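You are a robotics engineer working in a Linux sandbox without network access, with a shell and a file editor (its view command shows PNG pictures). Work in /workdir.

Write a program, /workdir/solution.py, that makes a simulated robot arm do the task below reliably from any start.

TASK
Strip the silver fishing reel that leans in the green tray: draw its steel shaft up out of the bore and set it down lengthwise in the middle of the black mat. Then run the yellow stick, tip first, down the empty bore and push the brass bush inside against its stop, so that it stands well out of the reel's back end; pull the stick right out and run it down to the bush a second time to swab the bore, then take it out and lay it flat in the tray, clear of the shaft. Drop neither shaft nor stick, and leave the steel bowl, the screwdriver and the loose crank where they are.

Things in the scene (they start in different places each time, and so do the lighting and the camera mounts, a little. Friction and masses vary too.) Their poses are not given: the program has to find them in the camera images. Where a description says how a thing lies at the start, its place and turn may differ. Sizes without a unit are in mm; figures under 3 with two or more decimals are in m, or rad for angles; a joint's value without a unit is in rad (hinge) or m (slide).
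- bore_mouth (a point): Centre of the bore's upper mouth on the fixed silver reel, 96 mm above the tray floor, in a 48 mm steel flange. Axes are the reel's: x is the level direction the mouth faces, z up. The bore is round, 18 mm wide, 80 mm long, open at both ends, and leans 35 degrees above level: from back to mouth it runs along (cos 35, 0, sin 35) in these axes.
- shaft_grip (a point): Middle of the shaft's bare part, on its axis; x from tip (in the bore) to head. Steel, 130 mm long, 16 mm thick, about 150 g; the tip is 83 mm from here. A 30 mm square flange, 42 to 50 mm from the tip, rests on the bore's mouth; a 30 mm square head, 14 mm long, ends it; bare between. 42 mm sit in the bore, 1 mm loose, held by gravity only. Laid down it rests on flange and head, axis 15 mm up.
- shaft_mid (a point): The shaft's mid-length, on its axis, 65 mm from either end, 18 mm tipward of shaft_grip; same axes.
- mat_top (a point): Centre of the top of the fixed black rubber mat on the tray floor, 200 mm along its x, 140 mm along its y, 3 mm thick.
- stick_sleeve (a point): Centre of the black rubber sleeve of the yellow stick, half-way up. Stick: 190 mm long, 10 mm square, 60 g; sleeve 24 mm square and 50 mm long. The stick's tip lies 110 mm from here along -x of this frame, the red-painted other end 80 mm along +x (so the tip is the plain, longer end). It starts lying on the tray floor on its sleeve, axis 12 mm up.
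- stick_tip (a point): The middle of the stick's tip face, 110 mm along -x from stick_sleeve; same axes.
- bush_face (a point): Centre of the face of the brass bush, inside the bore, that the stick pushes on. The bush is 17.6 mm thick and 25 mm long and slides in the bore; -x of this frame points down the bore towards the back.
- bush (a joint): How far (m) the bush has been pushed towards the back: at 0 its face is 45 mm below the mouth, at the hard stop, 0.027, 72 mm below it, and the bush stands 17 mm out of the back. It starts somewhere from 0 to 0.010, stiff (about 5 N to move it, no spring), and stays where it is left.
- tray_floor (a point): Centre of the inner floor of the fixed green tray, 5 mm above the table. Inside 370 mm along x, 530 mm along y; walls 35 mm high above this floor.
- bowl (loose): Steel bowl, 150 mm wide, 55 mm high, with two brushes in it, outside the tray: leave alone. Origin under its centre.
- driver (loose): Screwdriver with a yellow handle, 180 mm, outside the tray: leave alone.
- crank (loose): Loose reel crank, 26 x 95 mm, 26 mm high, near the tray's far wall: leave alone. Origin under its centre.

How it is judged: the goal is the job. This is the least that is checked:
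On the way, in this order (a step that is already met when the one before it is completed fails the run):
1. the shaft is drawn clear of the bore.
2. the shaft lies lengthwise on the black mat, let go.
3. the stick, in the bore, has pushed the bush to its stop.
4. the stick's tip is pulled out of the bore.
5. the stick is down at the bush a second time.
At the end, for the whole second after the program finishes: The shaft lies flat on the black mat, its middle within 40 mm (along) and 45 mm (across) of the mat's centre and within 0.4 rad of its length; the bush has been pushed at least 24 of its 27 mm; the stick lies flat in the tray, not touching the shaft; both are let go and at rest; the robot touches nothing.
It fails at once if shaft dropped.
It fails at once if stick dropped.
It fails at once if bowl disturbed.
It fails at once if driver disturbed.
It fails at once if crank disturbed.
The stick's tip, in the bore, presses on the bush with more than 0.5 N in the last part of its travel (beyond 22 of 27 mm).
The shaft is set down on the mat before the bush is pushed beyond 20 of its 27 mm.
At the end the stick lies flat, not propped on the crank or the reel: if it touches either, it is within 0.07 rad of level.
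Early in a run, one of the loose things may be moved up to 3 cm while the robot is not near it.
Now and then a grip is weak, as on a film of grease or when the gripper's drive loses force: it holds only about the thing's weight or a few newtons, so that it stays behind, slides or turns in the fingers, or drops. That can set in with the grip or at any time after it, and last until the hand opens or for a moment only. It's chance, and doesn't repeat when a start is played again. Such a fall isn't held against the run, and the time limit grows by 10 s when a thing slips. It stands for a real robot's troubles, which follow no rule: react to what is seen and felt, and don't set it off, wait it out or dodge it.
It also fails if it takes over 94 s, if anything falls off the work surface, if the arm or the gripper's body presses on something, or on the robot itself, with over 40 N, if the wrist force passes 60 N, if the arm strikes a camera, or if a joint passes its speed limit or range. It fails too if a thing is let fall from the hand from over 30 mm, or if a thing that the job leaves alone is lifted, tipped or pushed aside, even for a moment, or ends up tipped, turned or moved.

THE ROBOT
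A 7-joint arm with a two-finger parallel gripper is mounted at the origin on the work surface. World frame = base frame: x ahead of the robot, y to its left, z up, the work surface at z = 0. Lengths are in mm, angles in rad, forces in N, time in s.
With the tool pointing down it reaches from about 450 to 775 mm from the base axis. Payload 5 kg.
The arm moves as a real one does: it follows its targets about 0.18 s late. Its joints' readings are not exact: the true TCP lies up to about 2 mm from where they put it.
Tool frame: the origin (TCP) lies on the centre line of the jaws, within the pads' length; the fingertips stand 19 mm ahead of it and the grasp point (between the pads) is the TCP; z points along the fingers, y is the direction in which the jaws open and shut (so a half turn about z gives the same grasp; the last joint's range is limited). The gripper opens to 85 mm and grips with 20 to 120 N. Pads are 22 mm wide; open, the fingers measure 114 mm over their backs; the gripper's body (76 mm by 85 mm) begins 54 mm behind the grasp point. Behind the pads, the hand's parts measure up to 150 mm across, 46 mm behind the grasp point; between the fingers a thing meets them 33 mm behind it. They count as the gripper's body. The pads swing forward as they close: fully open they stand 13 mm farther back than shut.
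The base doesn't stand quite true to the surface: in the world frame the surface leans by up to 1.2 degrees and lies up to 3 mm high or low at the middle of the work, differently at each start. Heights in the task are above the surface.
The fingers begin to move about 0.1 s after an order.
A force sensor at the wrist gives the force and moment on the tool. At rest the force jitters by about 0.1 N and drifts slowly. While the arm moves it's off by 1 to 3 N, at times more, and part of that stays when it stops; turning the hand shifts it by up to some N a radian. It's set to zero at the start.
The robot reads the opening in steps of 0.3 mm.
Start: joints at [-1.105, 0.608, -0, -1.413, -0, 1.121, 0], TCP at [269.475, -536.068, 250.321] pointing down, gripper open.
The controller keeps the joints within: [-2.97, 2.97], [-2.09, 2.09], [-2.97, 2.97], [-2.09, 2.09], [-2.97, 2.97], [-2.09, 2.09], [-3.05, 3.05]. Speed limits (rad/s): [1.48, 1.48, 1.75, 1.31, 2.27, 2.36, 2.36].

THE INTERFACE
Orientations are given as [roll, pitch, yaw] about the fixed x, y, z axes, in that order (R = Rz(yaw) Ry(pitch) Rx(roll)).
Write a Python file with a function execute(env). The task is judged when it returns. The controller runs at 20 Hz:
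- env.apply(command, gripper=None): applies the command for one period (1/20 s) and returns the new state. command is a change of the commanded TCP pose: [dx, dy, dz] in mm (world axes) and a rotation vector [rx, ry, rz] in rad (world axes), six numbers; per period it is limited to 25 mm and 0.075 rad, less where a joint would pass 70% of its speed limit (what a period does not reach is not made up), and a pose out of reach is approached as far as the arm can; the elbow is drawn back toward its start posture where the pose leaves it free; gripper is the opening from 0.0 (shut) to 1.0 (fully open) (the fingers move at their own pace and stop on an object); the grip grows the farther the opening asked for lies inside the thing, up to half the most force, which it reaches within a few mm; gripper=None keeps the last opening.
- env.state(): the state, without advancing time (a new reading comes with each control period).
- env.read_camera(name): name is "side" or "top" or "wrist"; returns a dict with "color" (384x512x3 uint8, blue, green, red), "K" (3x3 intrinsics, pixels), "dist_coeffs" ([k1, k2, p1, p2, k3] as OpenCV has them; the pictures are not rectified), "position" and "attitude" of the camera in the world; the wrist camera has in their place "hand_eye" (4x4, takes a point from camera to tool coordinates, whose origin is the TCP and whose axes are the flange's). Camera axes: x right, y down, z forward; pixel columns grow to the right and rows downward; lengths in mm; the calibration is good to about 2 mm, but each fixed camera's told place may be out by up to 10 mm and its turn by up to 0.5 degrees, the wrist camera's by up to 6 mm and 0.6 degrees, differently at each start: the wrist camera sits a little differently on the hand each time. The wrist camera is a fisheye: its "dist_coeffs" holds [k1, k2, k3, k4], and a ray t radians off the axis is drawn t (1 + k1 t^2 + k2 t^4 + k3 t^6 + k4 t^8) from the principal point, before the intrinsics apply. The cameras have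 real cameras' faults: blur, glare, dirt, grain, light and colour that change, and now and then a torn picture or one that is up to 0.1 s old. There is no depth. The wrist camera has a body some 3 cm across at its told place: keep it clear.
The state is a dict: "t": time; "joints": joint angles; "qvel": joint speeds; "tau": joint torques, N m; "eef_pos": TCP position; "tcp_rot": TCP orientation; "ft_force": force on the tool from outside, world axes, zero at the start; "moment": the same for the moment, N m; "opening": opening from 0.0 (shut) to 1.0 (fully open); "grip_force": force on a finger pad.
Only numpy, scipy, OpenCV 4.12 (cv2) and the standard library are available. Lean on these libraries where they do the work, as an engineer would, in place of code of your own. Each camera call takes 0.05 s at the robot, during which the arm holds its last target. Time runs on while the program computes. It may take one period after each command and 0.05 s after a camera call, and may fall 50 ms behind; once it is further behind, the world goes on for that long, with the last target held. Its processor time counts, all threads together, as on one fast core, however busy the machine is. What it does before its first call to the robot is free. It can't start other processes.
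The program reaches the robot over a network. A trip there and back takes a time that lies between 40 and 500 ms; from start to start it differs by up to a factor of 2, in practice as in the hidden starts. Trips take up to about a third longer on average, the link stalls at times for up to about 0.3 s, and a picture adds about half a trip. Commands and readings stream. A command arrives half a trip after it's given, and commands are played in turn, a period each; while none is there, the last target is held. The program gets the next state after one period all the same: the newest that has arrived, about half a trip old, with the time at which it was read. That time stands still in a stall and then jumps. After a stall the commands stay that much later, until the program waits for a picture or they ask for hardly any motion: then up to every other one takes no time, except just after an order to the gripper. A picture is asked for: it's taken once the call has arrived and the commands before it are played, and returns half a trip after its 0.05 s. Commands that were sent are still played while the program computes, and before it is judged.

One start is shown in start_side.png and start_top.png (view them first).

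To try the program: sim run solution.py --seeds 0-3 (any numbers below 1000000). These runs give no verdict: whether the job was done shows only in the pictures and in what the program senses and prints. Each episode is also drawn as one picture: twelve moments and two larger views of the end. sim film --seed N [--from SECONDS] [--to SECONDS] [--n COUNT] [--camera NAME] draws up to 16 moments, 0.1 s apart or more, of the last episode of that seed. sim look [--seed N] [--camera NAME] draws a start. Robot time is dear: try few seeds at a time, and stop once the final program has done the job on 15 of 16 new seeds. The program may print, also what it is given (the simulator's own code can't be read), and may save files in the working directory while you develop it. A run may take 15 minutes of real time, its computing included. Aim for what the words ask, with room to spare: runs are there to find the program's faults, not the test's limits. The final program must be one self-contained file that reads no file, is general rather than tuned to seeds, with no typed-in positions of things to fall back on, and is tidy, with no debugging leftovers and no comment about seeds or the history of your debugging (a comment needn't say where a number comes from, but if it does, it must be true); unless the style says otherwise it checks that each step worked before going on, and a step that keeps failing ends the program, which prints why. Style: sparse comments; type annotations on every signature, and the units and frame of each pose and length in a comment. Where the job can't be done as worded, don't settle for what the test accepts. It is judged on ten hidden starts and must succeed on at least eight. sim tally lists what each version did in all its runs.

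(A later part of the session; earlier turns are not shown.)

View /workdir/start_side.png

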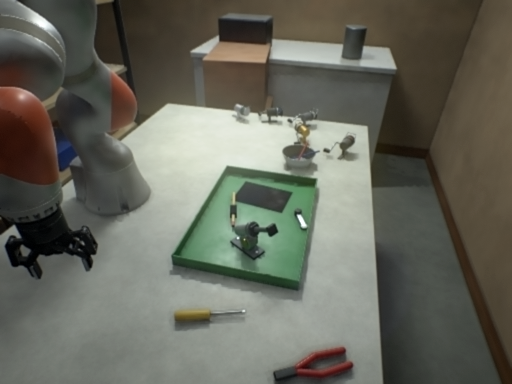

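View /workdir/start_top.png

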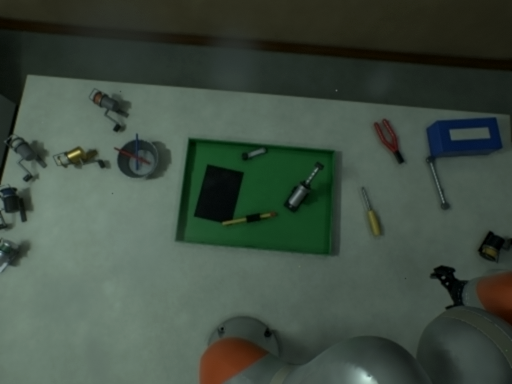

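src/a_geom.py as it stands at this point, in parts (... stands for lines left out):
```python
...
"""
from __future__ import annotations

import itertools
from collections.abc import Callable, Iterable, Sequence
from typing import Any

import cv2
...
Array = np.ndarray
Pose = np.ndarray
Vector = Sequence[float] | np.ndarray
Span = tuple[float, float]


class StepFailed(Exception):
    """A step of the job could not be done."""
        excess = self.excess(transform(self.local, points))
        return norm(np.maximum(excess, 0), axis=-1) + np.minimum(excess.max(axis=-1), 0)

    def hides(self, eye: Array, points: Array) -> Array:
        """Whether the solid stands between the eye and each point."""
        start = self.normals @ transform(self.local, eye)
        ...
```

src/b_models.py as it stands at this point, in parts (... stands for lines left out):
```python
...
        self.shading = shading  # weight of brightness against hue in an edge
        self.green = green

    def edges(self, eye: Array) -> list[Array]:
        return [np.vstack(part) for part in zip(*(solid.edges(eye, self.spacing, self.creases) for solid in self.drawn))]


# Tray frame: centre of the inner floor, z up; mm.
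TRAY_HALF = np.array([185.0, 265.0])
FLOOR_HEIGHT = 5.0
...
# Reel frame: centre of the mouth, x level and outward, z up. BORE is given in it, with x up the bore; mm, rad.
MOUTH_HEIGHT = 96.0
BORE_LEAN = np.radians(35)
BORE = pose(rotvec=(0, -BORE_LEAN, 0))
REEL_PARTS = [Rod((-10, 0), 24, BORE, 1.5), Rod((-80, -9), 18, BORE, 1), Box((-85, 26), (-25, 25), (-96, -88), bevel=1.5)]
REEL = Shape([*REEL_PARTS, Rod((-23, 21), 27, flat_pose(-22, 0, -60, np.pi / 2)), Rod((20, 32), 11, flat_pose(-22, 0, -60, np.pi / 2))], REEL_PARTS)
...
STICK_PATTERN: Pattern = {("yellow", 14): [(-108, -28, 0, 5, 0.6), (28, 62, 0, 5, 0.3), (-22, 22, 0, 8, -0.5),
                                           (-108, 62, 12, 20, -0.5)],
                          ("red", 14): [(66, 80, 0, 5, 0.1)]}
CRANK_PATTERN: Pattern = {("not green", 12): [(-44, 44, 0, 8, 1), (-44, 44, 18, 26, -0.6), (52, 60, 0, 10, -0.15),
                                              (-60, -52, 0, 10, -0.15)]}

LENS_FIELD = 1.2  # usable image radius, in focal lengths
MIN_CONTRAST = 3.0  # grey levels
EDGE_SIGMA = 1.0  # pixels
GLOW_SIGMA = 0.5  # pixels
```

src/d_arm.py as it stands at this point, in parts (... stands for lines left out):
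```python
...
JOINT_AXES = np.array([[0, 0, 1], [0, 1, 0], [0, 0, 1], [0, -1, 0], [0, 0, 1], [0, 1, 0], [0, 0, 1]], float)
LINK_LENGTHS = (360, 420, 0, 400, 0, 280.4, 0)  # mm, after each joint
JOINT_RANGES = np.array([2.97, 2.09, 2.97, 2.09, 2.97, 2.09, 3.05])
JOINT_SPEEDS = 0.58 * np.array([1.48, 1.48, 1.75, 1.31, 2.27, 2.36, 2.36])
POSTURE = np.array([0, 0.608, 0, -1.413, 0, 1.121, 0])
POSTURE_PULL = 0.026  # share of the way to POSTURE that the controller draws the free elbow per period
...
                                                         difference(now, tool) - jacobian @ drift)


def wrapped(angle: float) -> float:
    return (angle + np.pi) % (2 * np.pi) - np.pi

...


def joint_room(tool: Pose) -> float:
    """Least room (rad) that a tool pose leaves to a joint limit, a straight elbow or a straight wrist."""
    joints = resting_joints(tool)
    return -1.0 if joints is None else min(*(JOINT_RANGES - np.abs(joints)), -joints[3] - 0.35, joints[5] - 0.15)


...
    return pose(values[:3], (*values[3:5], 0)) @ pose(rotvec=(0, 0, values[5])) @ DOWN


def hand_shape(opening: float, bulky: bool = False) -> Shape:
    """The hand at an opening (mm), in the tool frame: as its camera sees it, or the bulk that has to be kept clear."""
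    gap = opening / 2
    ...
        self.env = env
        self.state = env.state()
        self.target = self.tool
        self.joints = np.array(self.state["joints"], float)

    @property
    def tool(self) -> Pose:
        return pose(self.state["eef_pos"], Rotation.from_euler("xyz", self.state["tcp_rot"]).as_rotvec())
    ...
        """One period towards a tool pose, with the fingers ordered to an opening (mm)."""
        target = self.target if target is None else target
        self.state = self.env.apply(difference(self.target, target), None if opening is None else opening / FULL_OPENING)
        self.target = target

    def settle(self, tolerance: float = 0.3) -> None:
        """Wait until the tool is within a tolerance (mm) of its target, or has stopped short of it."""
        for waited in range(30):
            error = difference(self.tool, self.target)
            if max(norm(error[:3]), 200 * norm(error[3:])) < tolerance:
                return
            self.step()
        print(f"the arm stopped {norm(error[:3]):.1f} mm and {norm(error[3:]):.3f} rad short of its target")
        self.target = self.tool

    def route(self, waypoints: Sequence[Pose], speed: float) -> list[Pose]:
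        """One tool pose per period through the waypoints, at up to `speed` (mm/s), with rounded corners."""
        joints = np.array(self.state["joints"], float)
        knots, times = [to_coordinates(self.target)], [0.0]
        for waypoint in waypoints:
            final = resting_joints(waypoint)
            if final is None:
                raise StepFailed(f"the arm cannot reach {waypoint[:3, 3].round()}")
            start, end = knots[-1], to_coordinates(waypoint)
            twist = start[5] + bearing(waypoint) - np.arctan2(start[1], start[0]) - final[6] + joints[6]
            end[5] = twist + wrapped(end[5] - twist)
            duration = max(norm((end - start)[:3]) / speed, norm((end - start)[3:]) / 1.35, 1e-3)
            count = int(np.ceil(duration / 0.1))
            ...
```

```bash
cd /workdir; python3 - <<'E'
s=open('src/a_geom.py').read()
s=s.replace('import itertools\n','import functools\nimport itertools\n').replace('Callable, Iterable, Sequence','Callable, Iterable, Iterator, Sequence').replace('import Any','import Any, TypeVar')
s=s.replace('Span = tuple[float, float]\n','Span = tuple[float, float]\nOption = TypeVar("Option")\n')
s=s.replace('''    def hides(self, eye''','''    def skin(self) -> Array:
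        """Points spread over the faces of the solid's bounding box."""
        spacing = np.clip(self.half.min(), 7, 14)
        grid = np.stack(np.meshgrid(*(np.linspace(-1, 1, int(2 * half / spacing) + 2) for half in self.half)), axis=-1)
        return transform(self.place, grid[np.abs(grid).max(axis=-1) == 1] * self.half)

    def hides(self, eye''',1)
open('src/a_geom.py','w').write(s)

s=open('src/b_models.py').read()
s=s.replace('''    def edges(self''','''    @functools.cached_property
    def skin(self) -> Array:
        return np.vstack([solid.skin() for solid in self.solids])

    def edges(self''',1)
s=s.replace('''# Tray frame:''','''class Part(Shape):
    """A long thing that the hand carries. Body frame: x along its axis, away from its tip; all sizes in mm."""

    def __init__(self, name: str, solids: Sequence[Box], width: float, rest: float, holds: Vector, shading: float) -> None:
        super().__init__(solids, spacing=2.5, creases=False, shading=shading)
        self.name = name
        self.width = width  # between the pads
        self.rest = rest  # height of the axis when it lies flat
        self.holds = holds  # places along x to grip it at, best first
        self.ends = np.outer([self.skin[:, 0].min(), self.skin[:, 0].max()], (1, 0, 0))


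# Tray frame:''')
a=s.index('SHAFT = ');b=s.index('\n',a)
s=s[:a]+'''SHAFT = Part("shaft", [Rod((-83, -40), 8), bar((-41, -33), 30, 1.5), Rod((-34, 34), 8), bar((33, 47), 30, 2.5)],
             width=16, rest=15, holds=(-6, 6), shading=0.7)
SHAFT_SEATED = BORE @ pose((0.4, 0, -1), (0, 0.055, 0)) @ pose((41, 0, 0))  # in the reel frame, sagging in its play'''+s[b:]
a=s.index('STICK = ');b=s.index('\n',a)
s=s[:a]+'''STICK = Part("stick", [bar((-110, -24), 10, 1), bar((-25, 25), 24, 2.5), bar((24, 80), 10, 1)],
             width=24, rest=12, holds=(-6, 8), shading=0.5)
STICK_PLAY = 2.5  # mm to each side in the bore'''+s[b:]
s=s.replace('BORE = pose','BUSH_FIRST = 45.0  # least depth of the bush\'s face below the mouth\nBUSH_STOP = 72.0\nBORE = pose')
s=s.replace('''CRANK_PATTERN''','''SHAFT_PATTERNS: list[Pattern] = [
    {("not green", 18): [(-82, 46, 0, 7, 0.8), (33, 47, 8, 15, 0.1), (-42, -32, 8, 15, 0.1), (-80, -48, 13, 22, -0.4),
                         (-26, 26, 13, 22, -0.5)]},
    {("sheen", 18): [(-82, -44, 0, 7, 0.4), (-30, 30, 0, 7, 0.6), (-80, -48, 13, 22, -0.4), (-26, 26, 13, 22, -0.5)]}]
CRANK_PATTERN''',1)
s=s.replace('EDGE_SIGMA = 1.0','EDGE_SIGMA = 0.8')
open('src/b_models.py','w').write(s)

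s=open('src/c_vision.py').read()
s=s.replace('''        self.expected = int(seen.sum())
''','''        self.lengthwise = np.abs(tangents[seen, 0]) > 0.7
        self.found = np.zeros(0, int)
''').replace('if self.expected:','if seen.any():').replace('''            self.points = points[rows]
''','''            self.found, self.points = rows, points[rows]
''')
s=s.replace('''        """Share of the edges that should be seen which are seen where they should be."""
        return float(np.sum(np.abs(self.errors()) < 1.2) / max(self.expected, 20))
''','''        """Share of the drawn edges that the picture confirms; those along and across the body count alike."""
        confirmed = self.lengthwise[self.found[np.abs(self.errors()) < 1.2]]
        counts = np.bincount(self.lengthwise, minlength=2)
        return float(np.average(np.bincount(confirmed, minlength=2) / counts.clip(5), weights=counts.clip(1, 20)))
''')
s=s.replace('''others: Sequence[Body], reaches: Vector) -> None:''','''others: Sequence[Body], reaches: Vector,
        earlier: Sequence[Match] = ()) -> list[Match]:''').replace('''for view, body in pairs]
''','''for view, body in pairs] + [*earlier]
''').replace('''pose(motion[:3], motion[3:])
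''','''pose(motion[:3], motion[3:])
    return matches


def support(views: Sequence[View], bodies: Sequence[Body], others: Sequence[Body]) -> float:
    """How well (0 to 1) the views confirm the bodies' poses."""
    matches = [Match(view, body, others, 4) for view in views for body in bodies]
    return sum(match.support() * len(match.lengthwise) for match in matches) / max(
        sum(len(match.lengthwise) for match in matches), 30)
''')
s=s.replace('''        self.expected''','''XX''')
s=s.replace('''allowed: Array | bool = True) -> tuple[float, float, float, float]:
        """Score, x, y (mm) and heading (rad) of the pattern's best match, in the tray floor's frame."""''','''height: float, allowed: Array | None = None) -> tuple[float, Pose]:
        """Score and pose of the pattern's best match, at a height (mm) in the tray frame, among headings (rad)."""''')
s=s.replace('np.where(self.inside & allowed, 0.0','np.where(self.inside if allowed is None else allowed, 0.0').replace('''        return best
''','''        return best[0], flat_pose(best[1], best[2], height, best[3])
''').replace('MARGIN = 60.0','MARGIN = 90.0')
open('src/c_vision.py','w').write(s)

s=open('src/d_arm.py').read()
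s=s.replace('''    """Least room (rad) that a tool pose leaves to a joint limit, a straight elbow or a straight wrist."""''','''    """Room (rad) that a tool pose leaves beyond a margin to the joint limits, a straight elbow and a straight wrist."""''')
s=s.replace('''return -1.0 if joints is None else min(*(JOINT_RANGES - np.abs(joints)), -joints[3] - 0.35, joints[5] - 0.15)''','''if joints is None:
        return -1.0
    return min(*(JOINT_RANGES - JOINT_MARGINS - np.abs(joints)), -joints[3] - 0.4, joints[5] - 0.25)''')
s=s.replace('JOINT_SPEEDS =','JOINT_MARGINS = np.array([0.3, 0.1, 0.3, 0.04, 0.3, 0.1, 0.25])\nJOINT_SPEEDS =')
s=s.replace('def hand_shape','@functools.cache\ndef hand_shape')
s=s.replace('''        self.joints = np.array(self.state["joints"], float)

''','''        self.least_opening = 0.0  # mm; less than this means that the fingers have lost what they held

''')
s=s.replace('''        self.target = target

''','''        self.target = target
        if self.opening < self.least_opening:
            raise StepFailed("the fingers have lost their hold")

''')
a=s.index('    def settle');b=s.index('    def route')
s=s[:a]+'''    def settle(self, tolerance: float = 0.3) -> None:
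        """Wait until the tool is within a tolerance (mm) of its target, or has stopped short of it."""
        for waited in range(40):
            time, tool = self.state["t"], self.tool
            if separation(tool, self.target) < tolerance:
                return
            self.step()
            if waited > 10 and self.state["t"] > time and separation(tool, self.tool) < 0.03:
                break
        if separation(self.tool, self.target) > 3:
            self.target = self.tool

    def resting_force(self) -> Array:
        """Force on the tool (N, world axes), averaged over a short halt."""
        forces = []
        for _ in range(3):
            self.step()
            forces.append(self.force)
        return np.mean(forces, axis=0)

'''+s[b:]
s=s.replace('def wrapped','''def separation(first: Pose, second: Pose) -> float:
    """Distance (mm) between two tool poses, a turn counting as it would 200 mm away."""
    error = difference(first, second)
    return max(norm(error[:3]), 200 * norm(error[3:]))


def wrapped''')
a=s.index('    def move')
s=s[:a]+'''    def move(self, *waypoints: Pose, speed: float = 380, opening: float | None = None, tolerance: float = 0.3) -> None:
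        """Pass through tool poses in free space; back off and fail if something is hit."""
        start, before = self.target, norm(self.force)
        targets = self.route(waypoints, speed)
        for index, target in enumerate(targets):
            self.step(target, None if index else opening)
            if norm(self.force) > before + BUMP_FORCE:
                for earlier in [start, *targets[:index]][:-13:-1]:
                    self.step(earlier)
                self.settle()
                raise StepFailed("the hand bumped into something")
        self.settle(tolerance)

    def give_way(self, tare: Array, rigid: Array) -> Array:
        """Shift (mm, world) for one period that eases the force across a direction."""
        force = self.force - tare
        force -= rigid * (force @ rigid)
        return unit(force) * np.clip(GIVE * (norm(force) - FORCE_NOISE), 0, 0.2)

    def feed(self, direction: Array, distance: float, speed: float, limit: float, tare: Array, dwell: int = 0) -> bool:
        """Advance (world; mm, mm/s), yielding sideways, and dwell some periods. True if stopped by `limit` (N)."""
        count = max(0, int(np.ceil(distance / speed / PERIOD)))
        for index in range(count + dwell):
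            advance = direction * distance / count if index < count else 0
            self.step(displaced(self.target, advance + self.give_way(tare, direction)))
            if (tare - self.force) @ direction > limit:
                lead = difference(self.tool, self.target)[:3] @ direction
                self.step(displaced(self.target, -lead * direction))
                return True
        return False

    def close_on(self, width: float) -> None:
        """Close on a thing of this width (mm), letting it centre the hand."""
        tare = self.force
        for opening in [*np.arange(self.opening, width + 5, -5), *np.arange(width + 5, width - 8, -1.5)]:
            self.step(displaced(self.target, self.give_way(tare, self.target[:3, 0])), opening)
        for waited in range(20):
            self.step(displaced(self.target, self.give_way(tare, self.target[:3, 0])))
            if waited > 4 and self.state["grip_force"] > FIRM_GRIP:
                break

    def open_to(self, opening: float) -> None:
        """Open the fingers to this gap (mm) and wait for them."""
        self.least_opening = 0.0
        self.step(opening=opening)
        for _ in range(25):
            if self.opening > opening - 2:
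                return
            self.step()


'''
s=s.replace('DOWN = ','BUMP_FORCE = 15.0  # N\nFORCE_NOISE = 2.5  # N\nFIRM_GRIP = 15.0  # N on a pad\nGIVE = 0.01  # mm per period for each N of side force\nDOWN = ')
open('src/d_arm.py','w').write(s)
E
cat > src/e_scene.py <<'E'
# ---------------------------------------------------------------- the scene

# Prior spreads of poses, in their own axes: 3 x mm, 3 x rad.
FLOOR_SIGMA = (30, 30, 3, 0.015, 0.015, 0.1)
MOUNT_SIGMA = (4, 4, 4, 0.008, 0.008, 0.012)
TOOL_SIGMA = (0.4, 0.4, 0.4, 0.001, 0.001, 0.001)
FLAT_SIGMA = (20, 20, 0, 0, 0, 0.2)
PROPPED_SIGMA = (20, 20, 10, 0.1, 0.15, 0.2)
SEATED_SIGMA = (0.3, 0.4, 0.4, 0.05, 0.006, 0.008)
IN_BORE_SIGMA = (8, 3, 1.5, 0.3, 0.015, 0.03)
IN_HAND_SIGMA = (3, 0.4, 0.3, 0.004, 0.02, 0.004)
SLIPPED_SIGMA = (8, 0.4, 3, 0.1, 0.15, 0.004)

HALF_TURN = np.radians(np.arange(-90, 90, 4))
FULL_TURN = np.radians(np.arange(-180, 180, 5))
SURE = 0.8  # edge support that ends a search
PLAUSIBLE = 0.5  # edge support below which a thing counts as not found
KEY_VIEWS = 9  # pictures that go into the map of the fixed things


class Scene:
    """Where everything is, and where the wrist camera sits, as fitted to the pictures so far."""

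    def __init__(self, picture: dict[str, Any]) -> None:
        """Start from a rough layout, read from the top camera's picture."""
        camera = pose(picture["position"], Rotation.from_euler("xyz", picture["attitude"]).as_rotvec())
        view = View(picture, [Link(camera, np.zeros(6))])
        self.floor = Link(find_tray(view), FLOOR_SIGMA)
        self.tray = Body(TRAY, self.floor)
        self.mat, stick, self.reel = self.rough_layout(view)
        self.loose: dict[Shape, Body] = {STICK: stick}
        self.held: Body | None = None  # its last link is its pose in the tool frame
        self.mount: Link | None = None
        self.key_views: list[View] = []
        self.matches: list[Match] = []

    @property
    def obstacles(self) -> list[Body]:
        return [self.tray, self.reel, *self.loose.values()]

    @property
    def bodies(self) -> list[Body]:
        return self.obstacles + ([self.held] if self.held else [])

    def flat(self, shape: Shape, place: Pose) -> Body:
        """A body that stands or lies level at a pose in the tray frame."""
        return Body(shape, self.floor, Link(place, FLAT_SIGMA))

    def rough_layout(self, view: View) -> tuple[Body, Body, Body]:
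        """The mat, the stick and the reel."""
        plan = Plan(view, self.floor.value)
        mat = self.flat(MAT, plan.search(MAT_PATTERN, HALF_TURN, MAT_THICKNESS)[1])
        stick = self.flat(STICK, plan.search(STICK_PATTERN, FULL_TURN, STICK.rest)[1])
        plan = Plan(view, self.floor.value, [mat, stick])
        return mat, stick, self.flat(REEL, plan.search(REEL_PATTERN, HALF_TURN, MOUTH_HEIGHT)[1])

    def register(self, picture: dict[str, Any], tool: Pose, opening: float) -> View | None:
        """Fit a wrist picture, taken at a tool pose and opening (mm), to the fixed things; None if it doesn't fit."""
        self.mount = self.mount or Link(np.array(picture["hand_eye"], float), MOUNT_SIGMA)
        link = Link(tool, TOOL_SIGMA)
        view = View(picture, [link, self.mount], Body(hand_shape(round(opening)), link))
        if self.held:
            self.held = Body(self.held.shape, link, self.held.link)
        fixed = [self.tray, self.mat] + [view.hand] * int(opening > FULL_OPENING - 1)
        if not self.key_views:
            fit([(view, view.hand)], [self.mount], [], (10, 6, 3))
            fit([(view, self.tray)], [self.floor], [], (14, 8, 4))
            self.mat = fixed[1] = self.flat(MAT, Plan(view, self.floor.value).search(MAT_PATTERN, HALF_TURN, MAT_THICKNESS)[1])
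        mapping = len(self.key_views) < KEY_VIEWS
        links = [link] + self.map_links() * mapping
        before = [link.value for link in links]
        reel_mapped = any(match.body is self.reel for match in self.matches)
        matches = fit([(view, body) for body in fixed + [self.reel] * reel_mapped], links, self.bodies,
                      (3, 2) if reel_mapped else (8, 4, 2), self.matches * mapping)
        if support([view], fixed[:2], self.bodies) < PLAUSIBLE:
            for link, value in zip(links, before):
                link.value = value
            return None
        if mapping:
            self.key_views.append(view)
            self.matches = matches
        return view

    def map_links(self) -> list[Link]:
        return [self.mount, self.floor, self.mat.link, self.reel.link, *(view.chain[0] for view in self.key_views)]

    def find_reel(self) -> None:
        """Fit the reel, with the shaft in it, to the key views."""
        plan = Plan(self.key_views[0], self.floor.value, [self.mat, self.loose[STICK]])
        guesses = [plan.search(REEL_PATTERN, HALF_TURN, MOUTH_HEIGHT)[1], self.reel.link.value]
        best = 0.0
        for shift, guess in itertools.product([(0, 0, 0), (12, 0, 0), (-12, 0, 0), (0, 9, 0), (0, -9, 0)], guesses):
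            reel = self.flat(REEL, guess @ pose(shift))
            pair = [reel, Body(SHAFT, *reel.chain, Link(SHAFT_SEATED, SEATED_SIGMA))]
            fit(itertools.product(self.key_views, pair), [reel.link], pair, (8, 5, 3))
            score = support(self.key_views, pair, pair)
            if score > best:
                best, self.reel, self.loose[SHAFT] = score, *pair
            if best > 0.7:
                break
        if best < PLAUSIBLE:
            raise StepFailed("the reel was not recognised")
        self.matches = fit(itertools.product(self.key_views, [self.reel, self.loose[SHAFT]]),
                           [*self.map_links(), self.loose[SHAFT].link], self.bodies, (2,), self.matches)

    def find_crank(self, view: View) -> None:
        """Update the crank's place if the view shows it."""
        others = [body for body in self.bodies if body.shape not in (TRAY, CRANK)]
        plan = Plan(view, self.floor.value, [self.mat, *others])
        allowed = plan.inside & (plan.x > 0)
        if CRANK in self.loose:
            x, y = self.loose[CRANK].link.value[:2, 3]
            allowed &= np.hypot(plan.x - x, plan.y - y) < 45
        score, place = plan.search(CRANK_PATTERN, HALF_TURN[::2], 0, allowed)
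        if score > 0.45:
            self.loose[CRANK] = self.flat(CRANK, place)

    def best_fit(self, views: Sequence[View], guesses: Iterable[Body], enough: float = SURE) -> tuple[float, Body]:
        """Fit guesses at a thing's pose in turn, until one has enough support; the best one and its support."""
        best = (-1.0, None)
        for guess in guesses:
            others = [body for body in self.bodies if body.shape is not guess.shape]
            fit([(view, guess) for view in views], [guess.link], others, (6, 3, 2))
            score = support(views, [guess], others)
            if score > best[0] + 0.04:
                best = (score, guess)
            if best[0] > enough:
                break
        return best

    def lying(self, part: Part, place: Pose) -> Body:
        """The part lying flat, on the mat or the floor, under a pose in the tray frame."""
        on_mat = np.all(np.abs(transform(inv(self.mat.link.value), place[:3, 3])[:2]) < MAT.solids[0].half[:2])
        return self.flat(part, flat_pose(*place[:2, 3], part.rest + MAT_THICKNESS * on_mat, heading_of(place)))

    def resting_guesses(self, part: Part, view: View) -> Iterator[Body]:
        """Where a part that isn't held may be: where it was, anywhere it looks to lie, or stuck in the bore."""
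        if part in self.loose:
            last = self.loose[part]
            yield Body(part, *last.chain[:-1], Link(last.link.value, last.link.sigma))
        plan = Plan(view, self.floor.value, [body for body in self.bodies if body.shape not in (TRAY, part)])
        if part is STICK:
            places = [plan.search(STICK_PATTERN, FULL_TURN, part.rest, np.ones_like(plan.inside))[1]]
        else:
            places = [plan.search(pattern, FULL_TURN, part.rest)[1] for pattern in SHAFT_PATTERNS]
            places += [place @ flat_pose(part.ends.sum(), 0, 0, np.pi) for place in places]
        for shift, place in itertools.product((0, 8, -8), places):
            yield self.lying(part, place @ pose((shift, 0, 0)))
        for out in range(0, 60 if part is STICK else 36, 9):
            place = SHAFT_SEATED @ pose((out, 0, 0))
            if part is STICK:
                depth = BUSH_STOP - out
                place = BORE @ pose((0, 0, -STICK_PLAY), (0, 2 * STICK_PLAY / depth, 0)) @ pose(-part.ends[0] - (depth, 0, 0))
            yield Body(part, *self.reel.chain, Link(place, IN_BORE_SIGMA))
        eye = transform(inv(self.floor.value), view.camera[:3, 3])
        for pitch, place in itertools.product((0, 0.2, -0.2, 0.4, -0.4), places):
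            raised = displaced(place, (eye - place[:3, 3]) * 60 * abs(pitch) / eye[2])
            yield Body(part, self.floor, Link(raised @ pose(rotvec=(0, pitch, 0)), PROPPED_SIGMA))

    def locate(self, part: Part, views: Sequence[View], enough: float = SURE) -> bool:
        """Find a part that isn't held; False, and no change, if the views don't show it."""
        score, body = self.best_fit(views, self.resting_guesses(part, views[-1]), enough)
        if score > PLAUSIBLE:
            self.loose[part] = body
        return score > PLAUSIBLE

    def take(self, part: Part, tool: Pose) -> None:
        """Note that the jaws, at this tool pose, have closed on a part and squared it up."""
        seen = inv(tool) @ self.loose.pop(part).pose
        along = unit(seen[:3, 0] * (1, 0, 1))
        across = np.array([0, -np.sign(along[0]), 0])
        grip = pose(seen[:3, 3] * (1, 0, 1))
        grip[:3, :3] = np.column_stack([along, across, np.cross(along, across)])
        self.held = Body(part, Link(tool, TOOL_SIGMA), Link(grip, IN_HAND_SIGMA))

    def held_guesses(self) -> Iterator[Body]:
        """The held part as it was, then slid and turned between the pads by more and more."""
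        part, (tool, grip) = self.held.shape, self.held.chain
        yield Body(part, tool, Link(grip.value, IN_HAND_SIGMA))
        slips = itertools.product(range(-30, 31, 6), np.arange(-8, 9) * 0.18)
        for slide, turn in sorted(slips, key=lambda slip: abs(slip[0]) + 100 * abs(slip[1])):
            if abs(turn) < 0.2 or abs(slide) < 7:
                yield Body(part, tool, Link(grip.value @ pose(rotvec=(0, turn, 0)) @ pose((slide, 0, 0)), SLIPPED_SIGMA))

    def depth(self, part: Part, place: Pose) -> float:
        """How far (mm) the tip of a part at this pose is down the bore; -inf if it isn't in line with it."""
        tip = transform(inv(self.reel.pose @ BORE) @ place, part.ends[0])
        return -tip[0] if norm(tip[1:]) < 12 else -np.inf

    def clearance(self, points: Array, but: Shape | None = None) -> float:
        """Least distance (mm) of world points from the tray's walls and the things in it."""
        points = points[points[:, 2] < self.ceiling() + 20]
        return min(body.distance(points).min(initial=np.inf) for body in self.obstacles if body.shape is not but)

    def ceiling(self) -> float:
        """World height (mm) of the highest obstacle."""
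        return max(transform(body.pose, body.shape.skin)[:, 2].max() for body in self.obstacles[1:])

    def mat_places(self, furthest: float) -> Iterator[Pose]:
        """Poses of the shaft lengthwise on the mat, from its middle outwards to `furthest` (mm)."""
        shifts = sorted(itertools.product(range(-30, 31, 10), range(-35, 36, 5)), key=norm)
        for shift, heading in itertools.product(shifts, (0, np.pi)):
            if norm(shift) <= furthest:
                yield self.mat.pose @ flat_pose(*shift, SHAFT.rest, heading) @ pose(-SHAFT.ends.mean(axis=0))

    def floor_places(self, near: Pose) -> Iterator[Pose]:
        """Poses of the stick on free tray floor, the roomiest and those most like a given pose first."""
        cell = 5.0
        x, y = np.meshgrid(*(np.arange(-half, half + 1, cell) for half in TRAY_HALF), indexing="ij")
        columns = transform(self.floor.value, np.stack([np.dstack([x, y, np.full_like(x, z)]) for z in (8, 55, 100)]))
        room = np.min([body.distance(columns).min(axis=0) for body in self.obstacles], axis=0)
        room = np.minimum(room, self.mat.distance(columns[0]) + 10)
        near = inv(self.floor.value) @ near
        x, y, turn = (grid.ravel() for grid in np.meshgrid(x[::3, 0], y[0, ::3], FULL_TURN[::3]))
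        heading = heading_of(near) + turn
        least = np.full(len(x), 35.0)
        for along, half_width in [(along, 5) for along in np.linspace(*STICK.ends[:, 0], 11)] + [(-20, 12), (0, 35), (20, 12)]:
            cells = [np.round((centre + along * ray + half) / cell).astype(int).clip(0, size - 1)
                     for centre, ray, half, size in zip((x, y), (np.cos(heading), np.sin(heading)), TRAY_HALF, room.shape)]
            least = np.minimum(least, room[tuple(cells)] - half_width)
        cost = 4 * np.abs(turn) + 0.02 * np.hypot(x - near[0, 3], y - near[1, 3]) - least
        for index in np.argsort(cost)[:300]:
            yield self.lying(STICK, flat_pose(x[index], y[index], 0, heading[index])).pose


E
cat > src/f_job.py <<'E'
# ---------------------------------------------------------------- the job

UP = np.array([0.0, 0.0, 1.0])
TRIES = 4
HEADROOM = 30.0  # mm kept above all obstacles on the way
APPROACH = 35.0  # mm run along the fingers into and out of a grasp
STAND_OFF = 18.0  # mm between the mouth and a tip that is right out
LEANS = np.radians([20, 28, 12, 35, 4])


def tool_on(part: Part, along: float, lean: float, camera_at_tip: bool) -> Pose:
    """Tool pose in the part's frame: gripping at `along` (mm), leaning back from the tip (rad), 3 mm off the floor."""
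    height = FINGERTIP * np.cos(lean) + 11 * abs(np.sin(lean)) + 3 - part.rest
    return pose((along, 0, 0), (0, lean, 0)) @ flat_pose(0, 0, height / np.cos(lean), np.pi * camera_at_tip) @ DOWN


def upright(place: Pose) -> Pose:
    """The pose rolled about its own x until its y is level and its z is upward."""
    return flat_pose(*place[:3, 3], heading_of(place)) @ pose(rotvec=(0, -np.arcsin(place[2, 0]), 0))


def roomiest(options: Iterable[Option], room: Callable[[Option], float], wanted: float, what: str) -> Option:
    """The first option with the wanted room (mm), or else the one with the most."""
    most, choice = 1.5, None
    for option in options:
        found = room(option)
        if found > most:
            most, choice = found, option
        if most >= wanted:
            break
    if choice is None:
        raise StepFailed(f"there is no room to {what}")
    return choice


class Job:
    """The steps of the job. Each checks its outcome and can be started over from wherever it failed."""

    def __init__(self, env: Any) -> None:
        self.env = env
        self.arm = Arm(env)
        self.scene: Scene | None = None
        self.free_opening = FULL_OPENING  # mm that the fingers had room for at the last grasp
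        self.entry = np.zeros(3)  # mm in the bore frame: correction with which the stick last went in

    def run(self) -> None:
        self.attempt("finding the things", self.survey)
        self.attempt("clearing the mat", self.clear_mat)
        self.attempt("moving the shaft to the mat", self.stow_shaft)
        self.attempt("pushing the bush", lambda: self.run_down(BUSH_FIRST))
        self.attempt("pulling the stick out", self.pull_stick_out)
        self.attempt("swabbing the bore", lambda: self.run_down(BUSH_STOP - 6))
        self.attempt("putting the stick away", self.stow_stick)

    def attempt(self, name: str, step: Callable[[], None]) -> None:
        for _ in range(TRIES):
            try:
                self.regroup()
                return step()
            except StepFailed as failure:
                print(f"{self.arm.state['t']:.1f} s, {name}: {failure}")
        raise StepFailed(f"{name} failed {TRIES} times")

    def regroup(self) -> None:
        """If the fingers have lost their hold, open them and take them out of the way."""
        if self.arm.opening < self.arm.least_opening:
            self.let_go(self.free_opening)

    # ---- looking

    def look(self) -> View:
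        for _ in range(TRIES):
            picture = self.env.read_camera("wrist")
            self.arm.state = self.env.state()
            view = self.scene.register(picture, self.arm.tool, self.arm.opening)
            if view:
                return view
        raise StepFailed("the wrist camera's pictures don't show the tray where it should be")

    def overview(self, across: float = 0.0) -> Pose:
        """Tool pose from which the camera sees the whole tray, shifted along the tray's y (mm)."""
        return self.scene.floor.value @ flat_pose(-60, across, 260, 0) @ DOWN

    def survey(self) -> None:
        """Map the tray from the top camera and two wrist views, which also calibrate the wrist camera."""
        self.scene = self.scene or Scene(self.env.read_camera("top"))
        scene = self.scene
        scene.key_views, scene.matches = [], []
        self.arm.move(self.overview())
        above = self.look()
        side = 1 if scene.reel.link.value[1, 3] > 0 else -1
        self.arm.move(scene.reel.pose @ flat_pose(20, 25 * side, 120, 1.2 * side) @ pose(rotvec=(0, 0.4, 0)) @ DOWN)
        self.look()
        scene.find_reel()
        scene.locate(STICK, [above])
        scene.find_crank(above)

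    def seek(self, part: Part) -> View:
        """Search the tray for a part whose place is unknown."""
        for across in (0, 130, -130):
            self.travel(self.overview(across))
            view = self.look()
            if self.scene.locate(part, [view]):
                return view
        raise StepFailed(f"the {part.name} is nowhere to be seen")

    @property
    def grip(self) -> Pose:
        """Pose of the held part in the tool frame."""
        return self.scene.held.link.value

    def held_depth(self) -> float:
        """How far (mm) the held part's tip is down the bore when the tool is at its target."""
        return self.scene.depth(self.scene.held.shape, self.arm.target @ self.grip)

    def check_grip(self) -> float:
        """Look at the held part and update its pose in the hand; how far (mm) its ends have shifted there."""
        part, before = self.scene.held.shape, self.grip
        self.view = self.look()
        score, body = self.scene.best_fit([self.view], itertools.islice(self.scene.held_guesses(), 1))
        if score < 0.7:
            self.view = self.look()
            score, body = self.scene.best_fit([self.view], self.scene.held_guesses(), 0.75)
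        if score < PLAUSIBLE:
            raise StepFailed(f"the {part.name} cannot be made out in the hand")
        self.scene.held = body
        return norm(transform(self.grip, part.ends) - transform(before, part.ends), axis=1).max()

    # ---- moving

    def bulk(self, opening: float) -> Array:
        """Points (mm, tool frame) on the hand at an opening (mm) and on what it holds."""
        hand = hand_shape(opening, bulky=True).skin
        return np.vstack([hand, transform(self.grip, self.scene.held.shape.skin)]) if self.scene.held else hand

    def above(self, tool: Pose) -> Pose:
        """The tool pose raised until the hand and what it holds pass over everything."""
        lowest = transform(tool, self.bulk(0))[:, 2].min()
        return displaced(tool, UP * max(0, self.scene.ceiling() + HEADROOM - lowest))

    def travel(self, *goals: Pose, opening: float | None = None) -> None:
        """Go up, over and down to a tool pose, and on through any further ones."""
        self.arm.move(self.above(self.arm.target), self.above(goals[0]), *goals, opening=opening)

    def room(self, tool: Pose, opening: float, part: Part) -> float:
        """Clearance (mm) at a tool pose for gripping or releasing a part, and on the way there; -1 if out of reach."""
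        points = transform(tool, self.bulk(opening))
        least = self.scene.clearance(points, part)
        backed = tool @ pose((0, 0, -APPROACH))
        if least < 0 or min(joint_room(tool), joint_room(self.above(backed))) < 0:
            return -1.0
        back = backed[:3, 3] - tool[:3, 3]
        shifts = [back / 2, back, back + 30 * UP, back + 65 * UP]
        if self.scene.held:
            shifts += [height * UP for height in (20, 45, 70, 95)]
        return min(least, self.scene.clearance(np.vstack([points + shift for shift in shifts]), part))

    # ---- gripping

    def bore_tool(self, grip: Pose, depth: float, roll: float) -> Pose:
        """Tool pose that has the stick, held at `grip` (tool frame), at a depth (mm) and roll (rad) in the bore."""
        return self.scene.reel.pose @ BORE @ pose(self.entry - STICK.ends[0] - (depth, 0, 0), (roll, 0, 0)) @ inv(grip)

    def bore_roll(self, grip: Pose) -> float | None:
        """The least roll (rad) about the bore at which the arm can run the stick down it, if there is one."""
        for roll in np.radians([0, 10, -10, 20, -20]):
            if all(joint_room(self.bore_tool(grip, depth, roll)) > 0 for depth in (BUSH_STOP + 5, -STAND_OFF)):
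                return roll
        return None

    def choose_grasp(self, part: Part) -> tuple[Pose, float]:
        """Tool pose and opening (mm) for a grasp that is clear of everything and suits the part's next use."""
        place = upright(self.scene.loose[part].pose)
        if abs(place[2, 0]) < 0.05:
            place = self.scene.floor.value @ upright(inv(self.scene.floor.value) @ place)

        def room(option: tuple[bool, float, float, float]) -> float:
            camera_at_tip, spare, along, lean = option
            hold = tool_on(part, along, lean, camera_at_tip)
            least = self.room(place @ hold, part.width + spare, part)
            return -1.0 if least > 0 and part is STICK and self.bore_roll(inv(hold)) is None else least

        options = itertools.product(SIDES if part is STICK else (False, True), (22, 12), part.holds, LEANS)
        camera_at_tip, spare, along, lean = roomiest(options, room, 8, f"grip the {part.name}")
        return place @ tool_on(part, along, lean, camera_at_tip), part.width + spare

    def pick(self, part: Part) -> None:
        """Grip a part wherever it is, unless it is already held."""
        scene, arm = self.scene, self.arm
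        if scene.held:
            return
        views = [] if part in scene.loose else [self.seek(part)]
        tool, opening = self.choose_grasp(part)
        self.travel(self.above(tool @ pose((0, 0, -APPROACH))), opening=opening)
        views.append(self.look())
        if not scene.locate(part, views) and not scene.locate(part, [self.look()]):
            del scene.loose[part]
            raise StepFailed(f"the {part.name} is not where it was")
        scene.find_crank(views[-1])
        tool, self.free_opening = self.choose_grasp(part)
        self.travel(tool @ pose((0, 0, -APPROACH)), opening=self.free_opening)
        tare = arm.force
        if (arm.feed(tool[:3, 2], APPROACH - 8, 50, 8, tare) or arm.feed(tool[:3, 2], 8, 25, 8, tare, dwell=6)):
            self.let_go(self.free_opening)
            raise StepFailed(f"the fingers met something on the way to the {part.name}")
        arm.close_on(part.width)
        gap, force = arm.opening, arm.state["grip_force"]
        if abs(gap - part.width) > 3 or force < FIRM_GRIP:
            self.let_go(self.free_opening)
            raise StepFailed(f"no firm grip on the {part.name}: {gap:.1f} mm, {force:.0f} N")
        scene.take(part, arm.tool)
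        arm.least_opening = part.width - 4
        self.first_grip = self.grip
        self.check_grip()

    def let_go(self, opening: float) -> None:
        """Open the fingers to this gap (mm) and draw them back."""
        self.scene.held = None
        self.arm.open_to(opening)
        backed = self.arm.target @ pose((0, 0, -APPROACH))
        self.arm.move(backed, self.above(backed))

    def leave_in_bore(self, why: str) -> None:
        """Give up a grip that slips, with the part deep enough in the bore to stay there, and fail the step."""
        part, reel = self.scene.held.shape, self.scene.reel
        self.scene.loose[part] = Body(part, *reel.chain, Link(inv(reel.pose) @ self.arm.tool @ self.grip, PROPPED_SIGMA))
        self.entry = np.zeros(3)
        self.let_go(self.free_opening)
        raise StepFailed(why)

    def lay(self, places: Callable[[], Iterable[Pose]]) -> None:
        """Set the held part down at the first of some poses that has room, let go, and see that it lies flat there."""
        scene, arm, part = self.scene, self.arm, self.scene.held.shape
        opening = part.width + 12

        def plan() -> tuple[Pose, Pose, list[Pose]]:
            turn = difference(pose(), inv(self.first_grip) @ self.grip)[4]
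            turn *= abs(turn) > 0.05
            pivot = transform(inv(self.grip), (0, 0, FINGERTIP / 2)) * (1, 0, 0)
            level = self.grip @ pose(pivot, (0, -turn, 0)) @ pose(-pivot)
            place = roomiest(places(), lambda place: self.room(place @ inv(level), opening, part), 7, f"lay the {part.name} down")
            # A part that has turned in the fingers lands on its lower end and is swung level about it.
            lever = (part.ends[int(turn > 0)] - pivot)[0]
            swing = [place[:3, :3] @ (lever * (1 - np.cos(angle)), 0, lever * np.sin(angle) + 4)
                     for angle in np.linspace(turn, 0, int(abs(turn) / 0.04) + 1)]
            return place, [displaced(place @ inv(level), shift) for shift in swing]

        self.travel(self.above(plan()[1][0]))
        self.check_grip()
        if part is SHAFT:
            scene.locate(STICK, [self.view])
        place, swing = plan()
        self.travel(displaced(swing[0], 12 * UP))
        tare = arm.force
        if not arm.feed(-UP, 12, 30, 6, tare) or len(swing) > 1:
            for tool in swing:
                arm.step(tool)
                if norm(arm.force - tare) > 30:
                    raise StepFailed(f"the {part.name} is jammed on the way down")
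        if not arm.feed(-UP, arm.target[2, 3] - swing[-1][2, 3] + 9, 8, 5, tare, dwell=6):
            print(f"no touch-down was felt under the {part.name}")
        scene.loose[part] = scene.lying(part, inv(scene.floor.value) @ place)
        self.let_go(opening)
        if not scene.locate(part, [self.look()], 0.6) and not scene.locate(part, [self.look()], 0.6):
            del scene.loose[part]
            raise StepFailed(f"the {part.name} is not seen where it was laid")

    # ---- the steps

    def clear_mat(self) -> None:
        """Move the stick aside if it reaches over the middle of the mat."""
        bulk = np.vstack([SHAFT.skin, transform(tool_on(SHAFT, SHAFT.holds[0], LEANS[0], False),
                                                hand_shape(SHAFT.width + 12, bulky=True).skin)])
        stick = self.scene.loose.get(STICK)
        if not stick or all(stick.distance(transform(place, bulk)).min() < 8 for place in self.scene.mat_places(18)):
            self.stow_stick()

    def draw_out(self) -> None:
        """Draw the held part right out of the bore, if it is in it."""
        arm, part = self.arm, self.scene.held.shape
        for _ in range(TRIES):
            depth = self.held_depth()
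            if depth < -STAND_OFF / 2:
                return
            bore = self.scene.reel.pose @ BORE
            outward = bore[:3, 0]
            tare = self.tare if part is STICK else arm.force
            if part is SHAFT and depth > 35:
                outward = unit(outward + (arm.target @ self.grip)[:3, 0])
                start = arm.target
                stuck = arm.feed(outward, 12, 30, 20, tare)
                arm.settle(0.6)
                if self.check_grip() > 4 or stuck:
                    arm.move(start, speed=30)
                    self.leave_in_bore("the shaft does not come with the hand")
                depth -= 12
            if arm.feed(outward, depth + STAND_OFF, 60, 20, tare):
                raise StepFailed(f"the {part.name} is stuck in the bore")
            arm.settle(0.6)
            self.check_grip()
        raise StepFailed(f"the {part.name} keeps sliding in the fingers")

    def shaft_on_mat(self) -> bool:
        if SHAFT not in self.scene.loose:
            return False
        place = inv(self.scene.mat.pose) @ self.scene.loose[SHAFT].pose
        middle = transform(place, SHAFT.ends.mean(axis=0))
        return bool(np.all(np.abs(middle - (0, 0, SHAFT.rest)) < (33, 38, 5)) and abs(place[0, 0]) > np.cos(0.2))

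    def stow_shaft(self) -> None:
        self.pick(SHAFT)
        self.draw_out()
        self.lay(lambda: self.scene.mat_places(40))
        if not self.shaft_on_mat():
            raise StepFailed("the shaft does not lie lengthwise in the middle of the mat")

    def enter(self) -> None:
        """Bring the stick to the mouth and ease its tip in, trying beside the spot if it lands on the flange."""
        arm = self.arm
        roll = self.bore_roll(self.grip)
        if roll is None or abs(difference(self.first_grip, self.grip)[4]) > 0.2:
            self.stow_stick()
            raise StepFailed("the stick had turned in the fingers")
        if not -STAND_OFF - 10 < self.held_depth():
            self.travel(self.bore_tool(self.grip, -STAND_OFF - 15, roll), self.bore_tool(self.grip, -STAND_OFF, roll))
            if self.check_grip() > 10:
                raise StepFailed("the stick has shifted in the fingers")
        inward, centre = -(self.scene.reel.pose @ BORE)[:3, 0], self.entry
        for across, up in [(0, 0), (0, 3), (0, -3), (3, 0), (-3, 0), (0, 6), (0, -6)]:
            self.entry = centre + (0, across, up)
            arm.move(self.bore_tool(self.grip, -4, roll), speed=80, tolerance=0.6)
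            self.tare = arm.resting_force()
            if not arm.feed(inward, 10, 12, 4.5, self.tare, dwell=4):
                return
            arm.feed(-inward, 6, 40, 20, self.tare)
        self.entry = centre
        arm.move(self.bore_tool(self.grip, -STAND_OFF, roll), speed=80)
        self.check_grip()
        raise StepFailed("the stick's tip does not find the bore")

    def run_down(self, clear: float) -> None:
        """Run the stick down the bore, known to be clear to a depth (mm), until the bush stands against its stop."""
        arm = self.arm
        self.pick(STICK)
        if self.held_depth() < 3:
            self.enter()
        else:
            self.straighten()
        inward = -(self.scene.reel.pose @ BORE)[:3, 0]
        stages = [(clear - 3, 45, 0), (BUSH_STOP - 2.5, 18, 0), (BUSH_STOP + 6, 5, 6)]
        stopped = any(arm.feed(inward, depth - self.held_depth(), speed, PUSH_FORCE, self.tare, dwell)
                      for depth, speed, dwell in stages)
        arm.settle(0.6)
        slip = self.check_grip()
        depth = self.scene.depth(STICK, arm.tool @ self.grip)
        if slip > 4 and depth > 30:
            self.leave_in_bore("the stick slid in the fingers")
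        if not stopped or depth < BUSH_STOP - 2.5:
            self.draw_out()
            raise StepFailed(f"the bush's stop was not felt; the tip got {depth:.0f} mm down the bore")

    def straighten(self) -> None:
        """Line a stick that is held in the bore up with it."""
        self.tare = self.arm.resting_force()
        place = inv(self.scene.reel.pose @ BORE) @ self.arm.target @ self.grip
        self.arm.move(self.bore_tool(self.grip, self.held_depth() - 2, np.arctan2(place[2, 1], place[1, 1])), speed=30)
        self.tare = self.arm.resting_force()

    def pull_stick_out(self) -> None:
        if not self.scene.held:
            self.pick(STICK)
            if self.held_depth() > 3:
                self.straighten()
        self.draw_out()

    def stow_stick(self) -> None:
        self.pull_stick_out()
        near = self.arm.target @ self.grip
        places = list(self.scene.floor_places(near))
        self.lay(lambda: places)
        ends = transform(inv(self.scene.floor.value) @ self.scene.loose[STICK].pose, STICK.ends)
        if np.any(np.abs(ends - (0, 0, STICK.rest)) > (*TRAY_HALF, 7)):
            raise StepFailed("the stick does not lie flat in the tray")


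SIDES = (True, False)
PUSH_FORCE = 14.0


def execute(env: Any) -> None:
    cv2.setNumThreads(1)
    try:
        Job(env).run()
    except StepFailed as failure:
        print(f"giving up: {failure}")
E
cat > dev/trace.py <<'E'

_execute=execute
def _wrap(cls,name,fmt):
    f=getattr(cls,name)
    def g(self,*a,**k):
        t0=_ENV.state()['t'];c0=_time.process_time();n0=len(_ENV.log)
        r=f(self,*a,**k)
        m=fmt(self,a,r,n0)
        if m is not None: print(f"{t0:5.1f}-{_ENV.state()['t']:5.1f} cpu{_time.process_time()-c0:4.2f} {name}: {m}")
        return r
    setattr(cls,name,g)
_D=np.array([1,1,1,57.3,57.3,57.3])
def _dev(l): return difference(pose(),inv(l.nominal)@l.value)*_D
def _feed(s,a,r,n0):
    F=np.array([x[2]['ft_force'] for x in _ENV.log[n0:]]).reshape(-1,3)-a[4]
    if not len(F): return None
    ax=F@a[0]
    return f"d={a[1]:.1f} v={a[2]} stop={r} axial {(-ax).max():.1f} side {norm(F-np.outer(ax,a[0]),axis=1).max():.1f}"
def _bf(s,a,r,n0):
    _ENV.extra.append((len(_ENV.pics)-1,a[0][-1].camera,[(b.shape is STICK and 'STICK' or b.shape is SHAFT and 'SHAFT' or b.shape is REEL and 'REEL' or b.shape is CRANK and 'CRANK' or b.shape is MAT and 'MAT' or 'TRAY',b.pose) for b in [r[1],s.mat]+[b for b in s.bodies if b.shape is not r[1].shape]],r[0]))
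    return f"{r[1].shape.name} sup {r[0]:.2f} sig {r[1].link.sigma[0]:.1f}/{r[1].link.sigma[2]:.1f} dev {_dev(r[1].link)}"
_wrap(Arm,'feed',_feed)
_wrap(Arm,'close_on',lambda s,a,r,n0:f"{s.opening:.1f} {s.state['grip_force']:.0f}N F {s.force-_ENV.log[n0][2]['ft_force']} err {difference(s.tool,s.target)[:3]}")
_wrap(Scene,'best_fit',_bf)
_wrap(Scene,'register',lambda s,a,r,n0:None if r else 'REJECTED')
_wrap(Scene,'find_reel',lambda s,a,r,n0:f"{s.reel.pose[:3,3]} {heading_of(s.reel.pose):.2f} sup {support(s.key_views,[s.reel,s.loose[SHAFT]],s.bodies):.2f} mount {_dev(s.mount)}")
_wrap(Job,'check_grip',lambda s,a,r,n0:f"slip {r:.1f} tip in bore {transform(inv(s.scene.reel.pose@BORE)@s.scene.held.pose,s.scene.held.shape.ends[0])} tool dev {_dev(s.scene.held.chain[0])[:3]}")
_wrap(Job,'choose_grasp',lambda s,a,r,n0:f"{to_coordinates(r[0])} open {r[1]} room {s.room(r[0],r[1],a[0]):.0f} cam@tip {(r[0][:3,0]@s.scene.loose[a[0]].pose[:3,0])<0}")
def execute(env):
    global _ENV
    _ENV=Rec(env)
    try: _execute(_ENV)
    finally: _ENV.save()
E
cat > dev/build.sh <<'E'
cd /workdir; cat src/*.py > solution.py; cat solution.py dev/rec.py dev/trace.py "$@" > probe.py
E
sh dev/build.sh; sim run probe.py --seeds 2
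```

```text
seed 2: ran (61.89 s, 2.31 s of it while the program computed)
  peaks (forces smoothed over 0.04 s; joint_speed as a share of its limit): {'wrist_N': 46.58, 'joint_speed': 0.54}
  printed:
      5.3-  5.6 cpu0.30 find_reel: [541.5    6.38 100.96] -0.05 sup 0.78 mount [-2.01 -3.24 -3.59  0.05 -0.23 -0.57]
      5.6-  5.6 cpu0.02 best_fit: stick sup 1.00 sig 20.0/0.0 dev [ -4.29 -11.15  -0.     0.    -0.    -0.58]
      5.7-  5.7 cpu0.02 choose_grasp: [569.54   4.78 128.59  -0.01  -0.2   -0.06] open 38 room 22 cam@tip False
      7.6-  7.6 cpu0.02 best_fit: shaft sup 0.90 sig 0.3/0.4 dev [-0.28  0.07  0.26 -0.3   0.12 -0.03]
      7.8-  7.8 cpu0.01 choose_grasp: [569.23   5.04 128.56  -0.01  -0.2   -0.06] open 38 room 22 cam@tip False
      8.7-  9.3 cpu0.02 feed: d=27.0 v=50 stop=False axial 1.1 side 0.8
      9.3-  9.9 cpu0.02 feed: d=8.0 v=25 stop=False axial 1.2 side 0.8
      9.9- 10.8 cpu0.02 close_on: 13.7 59N F [-0.31 -1.03  2.99] err [-0.04  0.07 -0.06]
     11.1- 11.1 cpu0.02 best_fit: shaft sup 0.85 sig 3.0/0.3 dev [-0.63  0.18 -0.06  0.06  0.9   0.21]
     10.8- 11.1 cpu0.06 check_grip: slip 1.4 tip in bore [-42.5   -0.02   3.58] tool dev [ 0.18  0.13 -0.16]
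     11.1- 11.5 cpu0.01 feed: d=12.0 v=30 stop=False axial 2.9 side 2.8
     12.1- 12.1 cpu0.01 best_fit: shaft sup 0.93 sig 3.0/0.3 dev [-0.22 -0.   -0.07  0.08  0.32  0.11]
     11.9- 12.1 cpu0.06 check_grip: slip 0.5 tip in bore [-31.04   0.01   3.53] tool dev [ 0.05  0.02 -0.06]
     12.1- 12.9 cpu0.02 feed: d=48.8 v=60 stop=False axial 2.2 side 3.7
     13.6- 13.6 cpu0.02 best_fit: shaft sup 0.93 sig 3.0/0.3 dev [ 0.45 -0.14 -0.13  0.05 -1.12  0.21]
     13.4- 13.6 cpu0.07 check_grip: slip 1.9 tip in bore [17.86 -0.57 -0.41] tool dev [-0.06  0.16  0.15]
     15.3- 15.3 cpu0.01 best_fit: shaft sup 0.72 sig 3.0/0.3 dev [-0.55  0.01 -0.22 -0.04  0.39  0.  ]
     15.1- 15.3 cpu0.07 check_grip: slip 0.8 tip in bore [-56.   163.31 116.99] tool dev [-0.16 -0.54  0.03]
     15.3- 15.3 cpu0.02 best_fit: stick sup 0.98 sig 20.0/0.0 dev [ 0.35  0.23 -0.   -0.    0.    0.01]
     16.6- 17.0 cpu0.01 feed: d=12.0 v=30 stop=False axial 0.5 side 0.5
     17.0- 17.9 cpu0.03 feed: d=9.0 v=8 stop=True axial 16.8 side 1.3
     19.9- 19.9 cpu0.02 best_fit: shaft sup 0.64 sig 20.0/0.0 dev [ 0.96  0.9  -0.   -0.   -0.    0.03]
     19.9- 20.0 cpu0.04 choose_grasp: [ 523.77 -143.07   26.36   -0.11   -0.17   -0.63] open 46 room 44 cam@tip True
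     21.9- 21.9 cpu0.02 best_fit: stick sup 1.00 sig 20.0/0.0 dev [ 0.03 -1.21  0.   -0.   -0.    0.08]
     22.0- 22.0 cpu0.04 choose_grasp: [ 524.46 -142.02   26.4    -0.11   -0.17   -0.62] open 46 room 43 cam@tip True
     23.1- 23.6 cpu0.01 feed: d=27.0 v=50 stop=False axial 0.6 side 0.9
     23.6- 24.3 cpu0.02 feed: d=8.0 v=25 stop=False axial 0.1 side 1.0
     24.3- 25.2 cpu0.02 close_on: 22.2 58N F [-1.52  0.28  3.69] err [-0.12  0.03  0.42]
     25.5- 25.5 cpu0.02 best_fit: stick sup 0.91 sig 3.0/0.3 dev [ 0.05 -0.47 -0.05 -0.07  0.66  0.32]
     25.2- 25.5 cpu0.05 check_grip: slip 1.6 tip in bore [  17.46 -207.38 -112.81] tool dev [ 0.35 -0.26 -0.1 ]
     29.0- 29.0 cpu0.02 best_fit: stick sup 0.87 sig 3.0/0.3 dev [-0.45  0.21 -0.08 -0.05 -1.53 -0.07]
     28.7- 29.0 cpu0.05 check_grip: slip 3.1 tip in bore [18.23  1.81 -2.52] tool dev [-0.67  0.53 -0.08]
     29.8- 30.6 cpu0.03 feed: d=10.0 v=12 stop=False axial 0.6 side 0.7
     30.6- 31.7 cpu0.02 feed: d=36.0 v=45 stop=False axial 1.1 side 1.0
     31.7- 33.3 cpu0.04 feed: d=27.5 v=18 stop=False axial 5.7 side 1.2
     33.3- 34.8 cpu0.03 feed: d=8.5 v=5 stop=True axial 17.1 side 2.1
     35.2- 35.2 cpu0.01 best_fit: stick sup 0.90 sig 3.0/0.3 dev [ 0.06  0.06  0.03 -0.01 -0.4  -0.08]
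     34.8- 35.2 cpu0.04 check_grip: slip 0.8 tip in bore [-72.58   0.31  -0.98] tool dev [-0.73  0.27 -0.26]
     35.2- 36.8 cpu0.04 feed: d=91.2 v=60 stop=False axial 1.1 side 1.9
     37.3- 37.3 cpu0.02 best_fit: stick sup 0.88 sig 3.0/0.3 dev [-0.21 -0.06  0.   -0.03 -0.11  0.11]
     37.2- 37.3 cpu0.04 check_grip: slip 0.4 tip in bore [17.96  0.57 -0.82] tool dev [-0.32  0.36 -0.01]
     42.9- 43.8 cpu0.03 feed: d=10.0 v=12 stop=False axial 0.5 side 0.9
     43.8- 45.2 cpu0.03 feed: d=57.0 v=45 stop=False axial 0.4 side 0.8
     45.2- 45.7 cpu0.01 feed: d=6.5 v=18 stop=False axial -0.1 side 1.0
     45.7- 47.3 cpu0.04 feed: d=8.5 v=5 stop=True axial 17.4 side 1.9
     48.0- 48.0 cpu0.01 best_fit: stick sup 0.97 sig 3.0/0.3 dev [ 0.07 -0.    0.01 -0.01 -0.36  0.02]
     47.7- 48.0 cpu0.04 check_grip: slip 0.7 tip in bore [-72.6    0.28  -0.41] tool dev [-0.76  0.36 -0.62]
     48.0- 49.6 cpu0.03 feed: d=91.8 v=60 stop=False axial 1.2 side 1.5
     50.2- 50.2 cpu0.01 best_fit: stick sup 0.93 sig 3.0/0.3 dev [ 0.15  0.13 -0.05 -0.07  0.12  0.04]
     50.0- 50.2 cpu0.04 check_grip: slip 0.3 tip in bore [18.99 -0.11 -0.07] tool dev [-0.86 -0.03 -0.53]
     56.1- 56.1 cpu0.02 best_fit: stick sup 0.97 sig 3.0/0.3 dev [-0.17  0.09 -0.04 -0.03  0.16 -0.03]
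     55.9- 56.1 cpu0.05 check_grip: slip 0.4 tip in bore [  -3.92 -147.36   81.48] tool dev [0.71 0.39 0.05]
     57.5- 57.9 cpu0.01 feed: d=12.0 v=30 stop=False axial 0.6 side 0.6
     58.0- 58.7 cpu0.02 feed: d=9.0 v=8 stop=True axial 13.2 side 4.7
     60.5- 60.5 cpu0.02 best_fit: stick sup 0.98 sig 20.0/0.0 dev [-0.62  0.2  -0.    0.   -0.    0.39]
    saved data/r88401.pkl
seed 2 drawn, picture: /workdir/pics/film_4_2.png
1 run
```

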